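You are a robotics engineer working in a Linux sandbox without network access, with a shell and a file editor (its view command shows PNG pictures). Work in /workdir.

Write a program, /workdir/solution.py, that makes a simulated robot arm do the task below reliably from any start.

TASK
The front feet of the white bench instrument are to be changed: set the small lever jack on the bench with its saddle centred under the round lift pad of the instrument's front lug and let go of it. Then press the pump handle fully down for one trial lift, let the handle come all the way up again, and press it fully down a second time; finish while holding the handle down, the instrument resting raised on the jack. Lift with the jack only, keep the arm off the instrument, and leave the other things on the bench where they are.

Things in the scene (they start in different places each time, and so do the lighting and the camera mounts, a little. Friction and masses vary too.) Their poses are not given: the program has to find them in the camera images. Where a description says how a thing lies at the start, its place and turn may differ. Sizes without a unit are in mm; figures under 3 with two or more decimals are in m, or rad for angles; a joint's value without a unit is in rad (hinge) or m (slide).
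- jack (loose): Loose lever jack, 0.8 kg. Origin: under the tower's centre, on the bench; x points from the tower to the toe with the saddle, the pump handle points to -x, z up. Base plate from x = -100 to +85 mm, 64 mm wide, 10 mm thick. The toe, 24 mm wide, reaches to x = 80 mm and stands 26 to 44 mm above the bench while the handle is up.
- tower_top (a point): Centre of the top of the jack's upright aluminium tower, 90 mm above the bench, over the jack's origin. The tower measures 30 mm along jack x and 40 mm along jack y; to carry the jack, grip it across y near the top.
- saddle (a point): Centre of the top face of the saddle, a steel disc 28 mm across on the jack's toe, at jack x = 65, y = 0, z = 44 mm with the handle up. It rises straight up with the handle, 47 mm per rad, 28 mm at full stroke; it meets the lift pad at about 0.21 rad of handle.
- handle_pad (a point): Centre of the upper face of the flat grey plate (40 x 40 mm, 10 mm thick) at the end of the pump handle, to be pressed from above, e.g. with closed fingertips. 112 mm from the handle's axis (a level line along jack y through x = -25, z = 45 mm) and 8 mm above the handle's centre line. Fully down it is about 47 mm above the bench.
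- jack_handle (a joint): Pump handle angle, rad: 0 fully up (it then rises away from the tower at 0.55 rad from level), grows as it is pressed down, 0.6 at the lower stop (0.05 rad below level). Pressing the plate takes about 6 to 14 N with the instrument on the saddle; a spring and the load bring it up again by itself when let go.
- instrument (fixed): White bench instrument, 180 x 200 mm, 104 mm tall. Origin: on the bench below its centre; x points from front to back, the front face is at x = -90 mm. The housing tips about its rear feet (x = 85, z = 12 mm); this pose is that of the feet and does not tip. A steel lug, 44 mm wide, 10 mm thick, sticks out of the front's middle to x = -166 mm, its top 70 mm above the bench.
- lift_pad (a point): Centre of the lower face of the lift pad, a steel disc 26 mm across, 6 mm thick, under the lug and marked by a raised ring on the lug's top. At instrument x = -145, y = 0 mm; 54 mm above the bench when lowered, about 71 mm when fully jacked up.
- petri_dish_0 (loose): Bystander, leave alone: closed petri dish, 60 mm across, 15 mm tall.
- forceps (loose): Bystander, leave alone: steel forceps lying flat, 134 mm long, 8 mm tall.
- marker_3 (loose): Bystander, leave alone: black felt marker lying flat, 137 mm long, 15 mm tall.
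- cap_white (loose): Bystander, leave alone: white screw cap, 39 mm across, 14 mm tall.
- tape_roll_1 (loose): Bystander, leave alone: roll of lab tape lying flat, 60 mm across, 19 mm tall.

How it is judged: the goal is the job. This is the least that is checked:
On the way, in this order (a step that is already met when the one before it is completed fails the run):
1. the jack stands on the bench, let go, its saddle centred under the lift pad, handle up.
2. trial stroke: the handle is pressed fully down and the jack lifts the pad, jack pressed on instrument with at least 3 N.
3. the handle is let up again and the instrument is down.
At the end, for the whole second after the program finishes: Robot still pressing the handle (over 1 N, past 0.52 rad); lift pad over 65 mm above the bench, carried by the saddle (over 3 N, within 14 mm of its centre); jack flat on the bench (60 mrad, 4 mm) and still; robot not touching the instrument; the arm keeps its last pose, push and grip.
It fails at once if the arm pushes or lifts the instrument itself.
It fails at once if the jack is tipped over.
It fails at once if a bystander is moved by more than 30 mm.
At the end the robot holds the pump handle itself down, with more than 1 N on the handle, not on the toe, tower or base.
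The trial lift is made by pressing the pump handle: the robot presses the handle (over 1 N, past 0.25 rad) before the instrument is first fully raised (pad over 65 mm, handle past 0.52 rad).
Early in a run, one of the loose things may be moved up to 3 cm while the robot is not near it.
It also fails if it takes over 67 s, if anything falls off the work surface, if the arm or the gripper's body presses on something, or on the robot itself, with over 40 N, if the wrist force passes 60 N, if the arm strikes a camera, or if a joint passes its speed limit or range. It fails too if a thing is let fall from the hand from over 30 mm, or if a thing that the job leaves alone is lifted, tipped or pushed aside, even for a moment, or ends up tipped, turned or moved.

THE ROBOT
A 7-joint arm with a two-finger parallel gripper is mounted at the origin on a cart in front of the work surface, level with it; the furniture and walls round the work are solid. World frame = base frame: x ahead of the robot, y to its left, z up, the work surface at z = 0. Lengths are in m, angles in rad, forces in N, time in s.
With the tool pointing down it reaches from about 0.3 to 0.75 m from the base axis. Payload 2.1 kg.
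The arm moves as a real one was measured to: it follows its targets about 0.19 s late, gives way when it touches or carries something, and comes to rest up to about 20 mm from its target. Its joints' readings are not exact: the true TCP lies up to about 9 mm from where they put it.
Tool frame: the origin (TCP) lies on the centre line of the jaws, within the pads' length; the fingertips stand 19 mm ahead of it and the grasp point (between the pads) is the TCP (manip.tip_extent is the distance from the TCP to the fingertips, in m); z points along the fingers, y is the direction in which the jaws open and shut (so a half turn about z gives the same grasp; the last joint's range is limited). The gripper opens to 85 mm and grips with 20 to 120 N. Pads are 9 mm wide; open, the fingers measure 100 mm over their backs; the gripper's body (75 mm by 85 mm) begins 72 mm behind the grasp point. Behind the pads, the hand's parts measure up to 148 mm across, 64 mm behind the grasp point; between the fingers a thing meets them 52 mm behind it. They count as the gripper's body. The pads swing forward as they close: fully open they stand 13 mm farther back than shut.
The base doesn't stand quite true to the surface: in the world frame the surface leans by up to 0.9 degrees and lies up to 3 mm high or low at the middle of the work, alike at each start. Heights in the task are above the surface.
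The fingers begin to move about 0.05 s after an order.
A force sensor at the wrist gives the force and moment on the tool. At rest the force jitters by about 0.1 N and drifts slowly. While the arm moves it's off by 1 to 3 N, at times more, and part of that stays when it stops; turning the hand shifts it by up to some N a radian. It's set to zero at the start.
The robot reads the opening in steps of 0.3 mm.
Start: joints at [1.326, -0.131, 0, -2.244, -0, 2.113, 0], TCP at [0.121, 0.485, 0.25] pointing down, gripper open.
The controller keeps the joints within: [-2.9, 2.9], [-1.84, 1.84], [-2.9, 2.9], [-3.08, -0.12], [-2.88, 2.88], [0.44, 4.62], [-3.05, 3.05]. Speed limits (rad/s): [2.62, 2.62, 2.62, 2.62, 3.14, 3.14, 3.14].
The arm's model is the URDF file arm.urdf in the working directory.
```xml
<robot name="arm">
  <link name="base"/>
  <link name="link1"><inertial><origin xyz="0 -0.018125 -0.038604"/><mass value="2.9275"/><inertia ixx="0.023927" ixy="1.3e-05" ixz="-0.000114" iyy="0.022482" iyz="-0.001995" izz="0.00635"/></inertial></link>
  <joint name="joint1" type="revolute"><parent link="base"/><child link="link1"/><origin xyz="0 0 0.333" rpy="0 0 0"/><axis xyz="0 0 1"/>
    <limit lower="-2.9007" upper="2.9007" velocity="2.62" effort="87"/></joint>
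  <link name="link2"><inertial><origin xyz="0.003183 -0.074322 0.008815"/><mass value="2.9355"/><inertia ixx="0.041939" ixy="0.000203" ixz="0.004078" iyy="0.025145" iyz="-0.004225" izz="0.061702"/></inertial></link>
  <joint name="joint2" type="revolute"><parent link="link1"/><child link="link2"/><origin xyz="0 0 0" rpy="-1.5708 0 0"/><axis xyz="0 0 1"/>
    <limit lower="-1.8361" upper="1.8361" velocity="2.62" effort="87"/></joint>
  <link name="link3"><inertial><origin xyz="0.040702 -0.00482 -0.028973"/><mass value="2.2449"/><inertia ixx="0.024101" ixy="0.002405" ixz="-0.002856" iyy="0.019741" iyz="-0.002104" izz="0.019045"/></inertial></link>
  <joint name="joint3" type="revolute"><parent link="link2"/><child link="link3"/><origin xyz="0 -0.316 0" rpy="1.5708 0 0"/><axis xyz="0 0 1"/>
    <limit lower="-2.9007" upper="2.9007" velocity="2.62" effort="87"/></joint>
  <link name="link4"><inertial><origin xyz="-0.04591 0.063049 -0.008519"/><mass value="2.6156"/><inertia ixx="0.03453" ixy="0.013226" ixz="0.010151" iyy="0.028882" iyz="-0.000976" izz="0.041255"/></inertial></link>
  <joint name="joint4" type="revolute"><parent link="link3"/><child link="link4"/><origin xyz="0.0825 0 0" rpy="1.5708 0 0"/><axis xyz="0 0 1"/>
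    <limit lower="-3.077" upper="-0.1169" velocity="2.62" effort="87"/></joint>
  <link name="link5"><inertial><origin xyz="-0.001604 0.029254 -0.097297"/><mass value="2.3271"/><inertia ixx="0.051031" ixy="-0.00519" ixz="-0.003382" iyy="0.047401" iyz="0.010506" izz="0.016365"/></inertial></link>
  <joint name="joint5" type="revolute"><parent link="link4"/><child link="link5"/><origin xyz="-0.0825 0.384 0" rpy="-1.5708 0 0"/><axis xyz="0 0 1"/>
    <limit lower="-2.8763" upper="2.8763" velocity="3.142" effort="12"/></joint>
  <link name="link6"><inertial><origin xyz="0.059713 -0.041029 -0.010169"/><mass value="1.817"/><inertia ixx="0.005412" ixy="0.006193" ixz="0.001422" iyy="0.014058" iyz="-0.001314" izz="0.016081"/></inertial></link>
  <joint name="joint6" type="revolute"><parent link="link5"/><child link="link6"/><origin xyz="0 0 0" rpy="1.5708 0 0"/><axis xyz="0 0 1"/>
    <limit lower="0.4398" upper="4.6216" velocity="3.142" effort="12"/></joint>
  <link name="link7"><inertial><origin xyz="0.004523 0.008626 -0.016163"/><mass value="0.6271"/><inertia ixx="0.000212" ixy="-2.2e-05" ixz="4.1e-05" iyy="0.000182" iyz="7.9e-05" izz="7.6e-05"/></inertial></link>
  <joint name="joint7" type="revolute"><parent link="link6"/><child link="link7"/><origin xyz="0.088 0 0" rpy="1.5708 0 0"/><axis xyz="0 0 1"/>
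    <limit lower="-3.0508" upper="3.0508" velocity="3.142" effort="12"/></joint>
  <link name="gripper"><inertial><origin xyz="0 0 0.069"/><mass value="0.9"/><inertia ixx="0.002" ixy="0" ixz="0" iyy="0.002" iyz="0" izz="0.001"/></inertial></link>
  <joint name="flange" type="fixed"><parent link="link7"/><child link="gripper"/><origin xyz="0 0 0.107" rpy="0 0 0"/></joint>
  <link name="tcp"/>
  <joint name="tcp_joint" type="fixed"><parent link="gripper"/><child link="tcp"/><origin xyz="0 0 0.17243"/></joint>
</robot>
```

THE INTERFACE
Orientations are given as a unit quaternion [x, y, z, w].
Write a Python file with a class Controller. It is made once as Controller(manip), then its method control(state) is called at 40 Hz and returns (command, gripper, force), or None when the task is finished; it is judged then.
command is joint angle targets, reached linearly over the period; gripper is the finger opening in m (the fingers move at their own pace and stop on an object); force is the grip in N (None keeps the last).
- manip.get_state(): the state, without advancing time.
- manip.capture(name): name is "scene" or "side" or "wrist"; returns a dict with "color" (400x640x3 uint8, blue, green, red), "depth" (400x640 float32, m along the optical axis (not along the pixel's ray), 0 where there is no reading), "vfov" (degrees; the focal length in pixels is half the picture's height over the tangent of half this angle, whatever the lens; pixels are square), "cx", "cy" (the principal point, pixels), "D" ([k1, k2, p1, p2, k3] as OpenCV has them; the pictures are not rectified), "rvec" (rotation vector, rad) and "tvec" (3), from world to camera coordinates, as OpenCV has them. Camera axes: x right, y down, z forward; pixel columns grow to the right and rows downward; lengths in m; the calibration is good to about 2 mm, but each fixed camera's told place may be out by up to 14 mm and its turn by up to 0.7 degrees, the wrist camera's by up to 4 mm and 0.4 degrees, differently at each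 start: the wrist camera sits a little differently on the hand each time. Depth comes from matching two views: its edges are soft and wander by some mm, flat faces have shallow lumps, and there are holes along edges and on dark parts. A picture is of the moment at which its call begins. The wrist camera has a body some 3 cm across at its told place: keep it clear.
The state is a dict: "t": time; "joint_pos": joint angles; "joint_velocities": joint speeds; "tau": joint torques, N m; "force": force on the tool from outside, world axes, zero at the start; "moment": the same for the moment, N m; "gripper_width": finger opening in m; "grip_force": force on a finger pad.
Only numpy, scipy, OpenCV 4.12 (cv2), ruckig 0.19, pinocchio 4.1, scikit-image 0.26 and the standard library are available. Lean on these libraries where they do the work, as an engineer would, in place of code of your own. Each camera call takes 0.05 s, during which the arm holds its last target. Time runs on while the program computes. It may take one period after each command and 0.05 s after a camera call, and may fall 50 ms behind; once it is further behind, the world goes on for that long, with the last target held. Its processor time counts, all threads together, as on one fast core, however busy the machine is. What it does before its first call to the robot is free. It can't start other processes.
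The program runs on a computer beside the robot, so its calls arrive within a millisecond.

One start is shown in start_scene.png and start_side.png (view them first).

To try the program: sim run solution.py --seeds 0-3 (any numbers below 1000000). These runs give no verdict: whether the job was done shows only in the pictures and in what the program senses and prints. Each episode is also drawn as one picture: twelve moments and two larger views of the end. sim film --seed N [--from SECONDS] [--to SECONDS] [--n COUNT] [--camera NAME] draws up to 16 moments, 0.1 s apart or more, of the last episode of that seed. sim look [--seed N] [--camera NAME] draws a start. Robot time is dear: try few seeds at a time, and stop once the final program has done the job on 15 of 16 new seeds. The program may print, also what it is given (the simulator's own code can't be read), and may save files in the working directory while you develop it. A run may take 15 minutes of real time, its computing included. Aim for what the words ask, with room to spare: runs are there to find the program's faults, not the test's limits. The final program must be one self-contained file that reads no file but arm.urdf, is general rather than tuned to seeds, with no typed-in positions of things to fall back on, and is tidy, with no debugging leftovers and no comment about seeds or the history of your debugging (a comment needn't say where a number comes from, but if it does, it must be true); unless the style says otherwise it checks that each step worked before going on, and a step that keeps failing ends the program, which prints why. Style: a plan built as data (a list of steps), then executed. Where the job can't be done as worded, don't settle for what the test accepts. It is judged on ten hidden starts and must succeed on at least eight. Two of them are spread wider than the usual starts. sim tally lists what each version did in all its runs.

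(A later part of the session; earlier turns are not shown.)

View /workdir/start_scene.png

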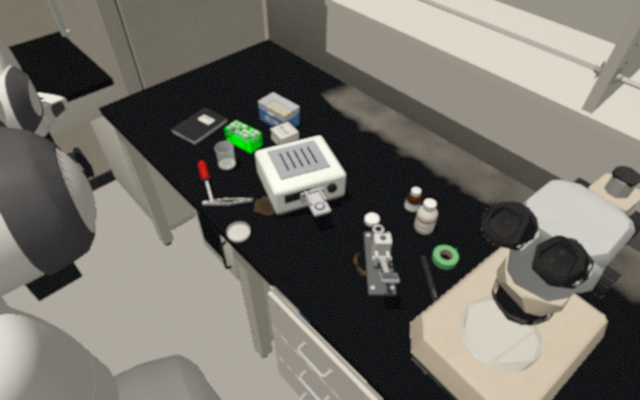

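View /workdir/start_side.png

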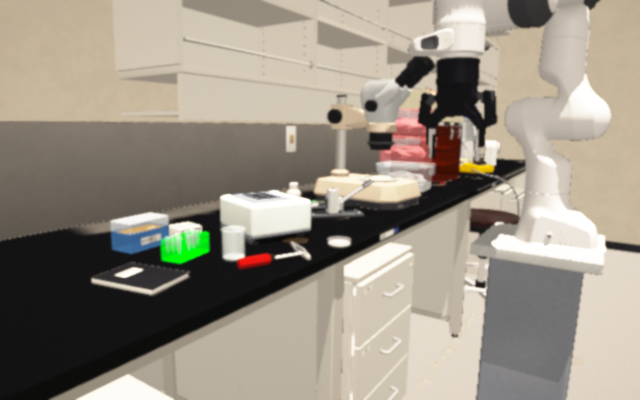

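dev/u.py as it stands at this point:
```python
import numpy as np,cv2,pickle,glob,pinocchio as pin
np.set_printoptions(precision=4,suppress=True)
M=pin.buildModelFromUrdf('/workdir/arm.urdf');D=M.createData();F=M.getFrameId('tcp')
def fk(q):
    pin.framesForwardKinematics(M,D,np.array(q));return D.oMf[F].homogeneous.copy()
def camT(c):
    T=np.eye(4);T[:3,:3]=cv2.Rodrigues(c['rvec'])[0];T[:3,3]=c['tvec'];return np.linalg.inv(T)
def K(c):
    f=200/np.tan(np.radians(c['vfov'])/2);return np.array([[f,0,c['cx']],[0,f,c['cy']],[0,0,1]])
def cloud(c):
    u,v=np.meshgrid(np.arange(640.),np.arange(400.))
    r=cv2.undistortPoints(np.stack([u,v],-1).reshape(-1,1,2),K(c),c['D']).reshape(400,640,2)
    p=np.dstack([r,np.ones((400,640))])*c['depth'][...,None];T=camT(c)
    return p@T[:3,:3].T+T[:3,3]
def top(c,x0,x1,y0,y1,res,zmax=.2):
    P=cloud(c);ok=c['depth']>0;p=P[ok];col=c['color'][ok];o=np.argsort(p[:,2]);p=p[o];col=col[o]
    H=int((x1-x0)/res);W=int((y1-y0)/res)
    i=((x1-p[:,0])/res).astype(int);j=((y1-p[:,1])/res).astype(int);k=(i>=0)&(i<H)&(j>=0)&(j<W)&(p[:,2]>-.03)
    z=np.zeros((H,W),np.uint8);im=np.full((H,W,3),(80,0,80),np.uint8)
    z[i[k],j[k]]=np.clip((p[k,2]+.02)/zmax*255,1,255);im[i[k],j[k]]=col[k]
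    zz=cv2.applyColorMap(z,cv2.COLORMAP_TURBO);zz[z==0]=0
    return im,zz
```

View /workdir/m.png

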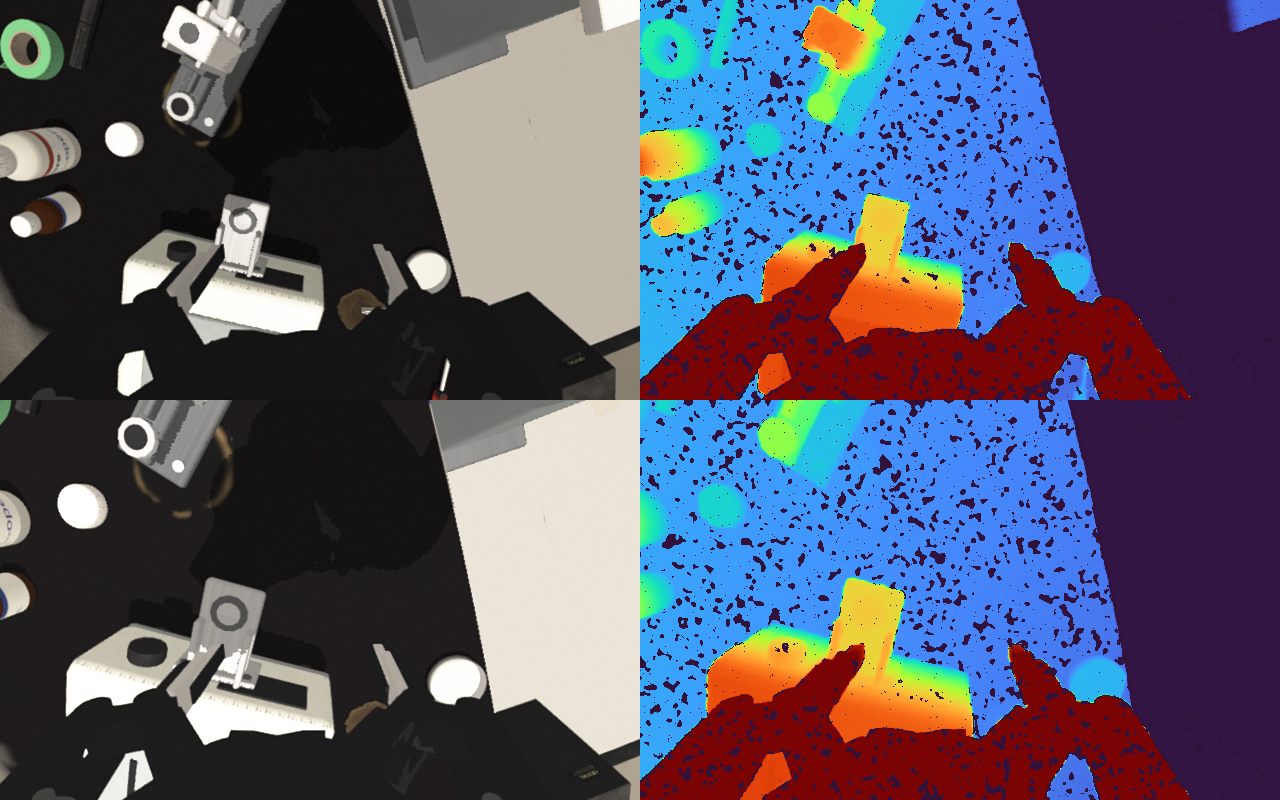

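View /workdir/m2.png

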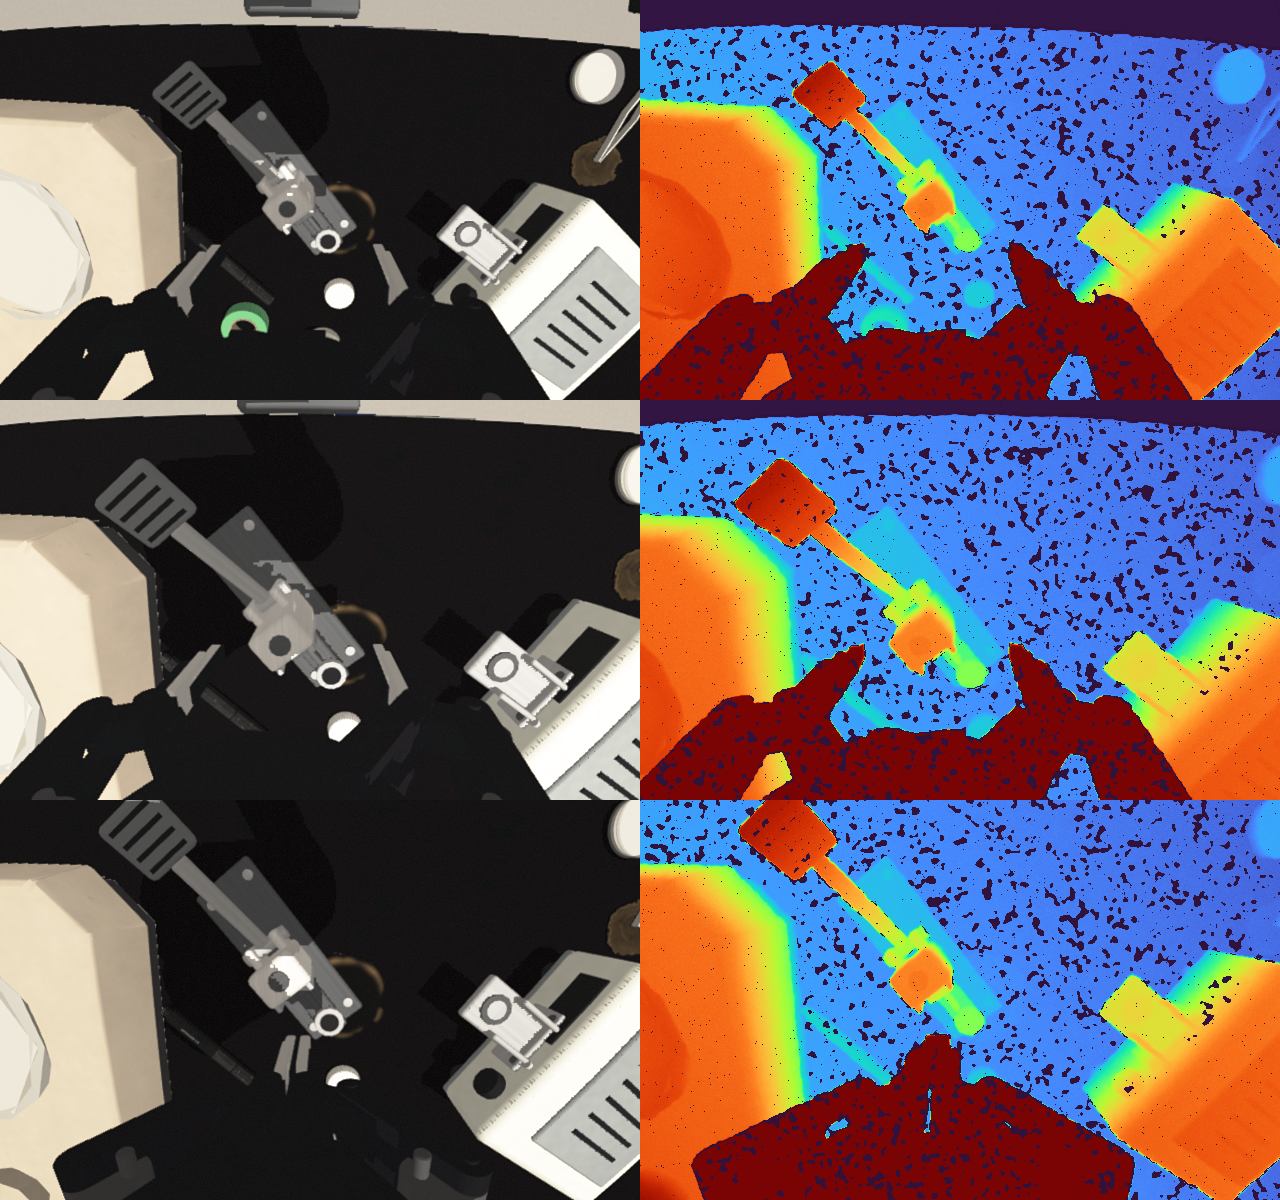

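```bash
cd /workdir; cat > dev/a.py <<'E'
import sys;sys.path.insert(0,'dev')
from u import *
log,caps=pickle.load(open('data/sur.pkl','rb'))
def plane(c):
    P=cloud(c);m=(c['depth']>0)&(abs(P[...,2])<.025)&(P[...,0]>.4)&(P[...,0]<.85)&(abs(P[...,1]-.2)<.5);p=P[m];A=np.c_[p[:,0]-.55,p[:,1]-.15,np.ones(len(p))];k=np.ones(len(p),bool)
    for t in(.01,.006,.004,.003,.003):
        w=np.linalg.lstsq(A[k],p[k,2],rcond=None)[0];k=abs(A@w-p[:,2])<t
    h=P[...,2]-(w[0]*(P[...,0]-.55)+w[1]*(P[...,1]-.15)+w[2])
    return w,(A@w-p[:,2])[k].std(),h,P
R=[]
for c in caps:
    w,s,h,P=plane(c);print(w,s)
    R.append(cv2.applyColorMap(np.where(c['depth']>0,np.clip((h+.005)/.01*255,1,255),0).astype(np.uint8),cv2.COLORMAP_TURBO))
for i,pts in {1:[(243,220),(180,106),(188,33)],2:[(228,213),(136,37)],3:[(467,233),(328,241),(287,209),(190,95)],4:[(503,266),(331,276),(280,246),(146,103)],5:[(496,210),(329,223),(280,181)]}.items():
    w,s,h,P=plane(caps[i])
    for u,v in pts:
        k=caps[i]['depth'][v-4:v+5,u-4:u+5]>0
        print(i,np.median(P[v-4:v+5,u-4:u+5][k],0),np.median(h[v-4:v+5,u-4:u+5][k]))
for f in sorted(glob.glob('data/s_*')):
    print(plane(pickle.load(open(f,'rb'))['scene'])[:2])
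cv2.imwrite('m.png',np.vstack([np.hstack(R[i:i+2]) for i in(0,2,4)]))
cv2.imwrite('m2.png',cv2.resize(caps[4]['color'][40:340,80:600],None,fx=3,fy=3,interpolation=cv2.INTER_CUBIC))
E
python3 dev/a.py
```

View /workdir/m.png

View /workdir/m2.png

View /workdir/pics/film_5_0.png

```text
[ 0.0212 -0.0159  0.009 ] 0.0008380435190861313
[ 0.0212 -0.0156  0.0089] 0.0008404034640143266
[ 0.0211 -0.015   0.0085] 0.0007979252386113074
[ 0.014  -0.026   0.0061] 0.0008476019902112176
[ 0.014  -0.0251  0.0061] 0.0007816062842188077
[ 0.0139 -0.0254  0.0058] 0.0008157828028165144
1 [0.606  0.2013 0.0829] 0.07361711426012145
1 [0.6242 0.0782 0.0568] 0.0451828860159284
1 [0.5724 0.0406 0.1042] 0.09303941784308321
2 [0.605  0.2026 0.0825] 0.0737245555480072
2 [0.6253 0.0629 0.0564] 0.044968541247575315
3 [0.6078 0.197  0.0793] 0.07354343373391456
3 [0.629  0.0577 0.0546] 0.04494528708097177
3 [0.5769 0.0197 0.1027] 0.0928747375090488
3 [ 0.4818 -0.0492  0.1225] 0.11217998201661579
4 [0.6066 0.1991 0.0791] 0.0733798288434517
4 [0.6289 0.0588 0.0542] 0.0446723760460297
4 [0.5762 0.0214 0.1025] 0.09281468480321271
4 [ 0.4803 -0.0473  0.1225] 0.11235411372271285
5 [0.6088 0.1988 0.0788] 0.07348699870729193
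5 [0.6292 0.0585 0.0541] 0.04491836902849558
5 [0.5762 0.0219 0.1023] 0.0928583367756901
(array([-0.0044,  0.0018,  0.0021]), np.float64(0.0014997722463942404))
(array([-0.0016, -0.0145, -0.0022]), np.float64(0.001515627121729618))
(array([-0.0038, -0.0028, -0.0003]), np.float64(0.0015076914204442818))
(array([-0.0134, -0.0003,  0.0102]), np.float64(0.0015117575590292442))
```

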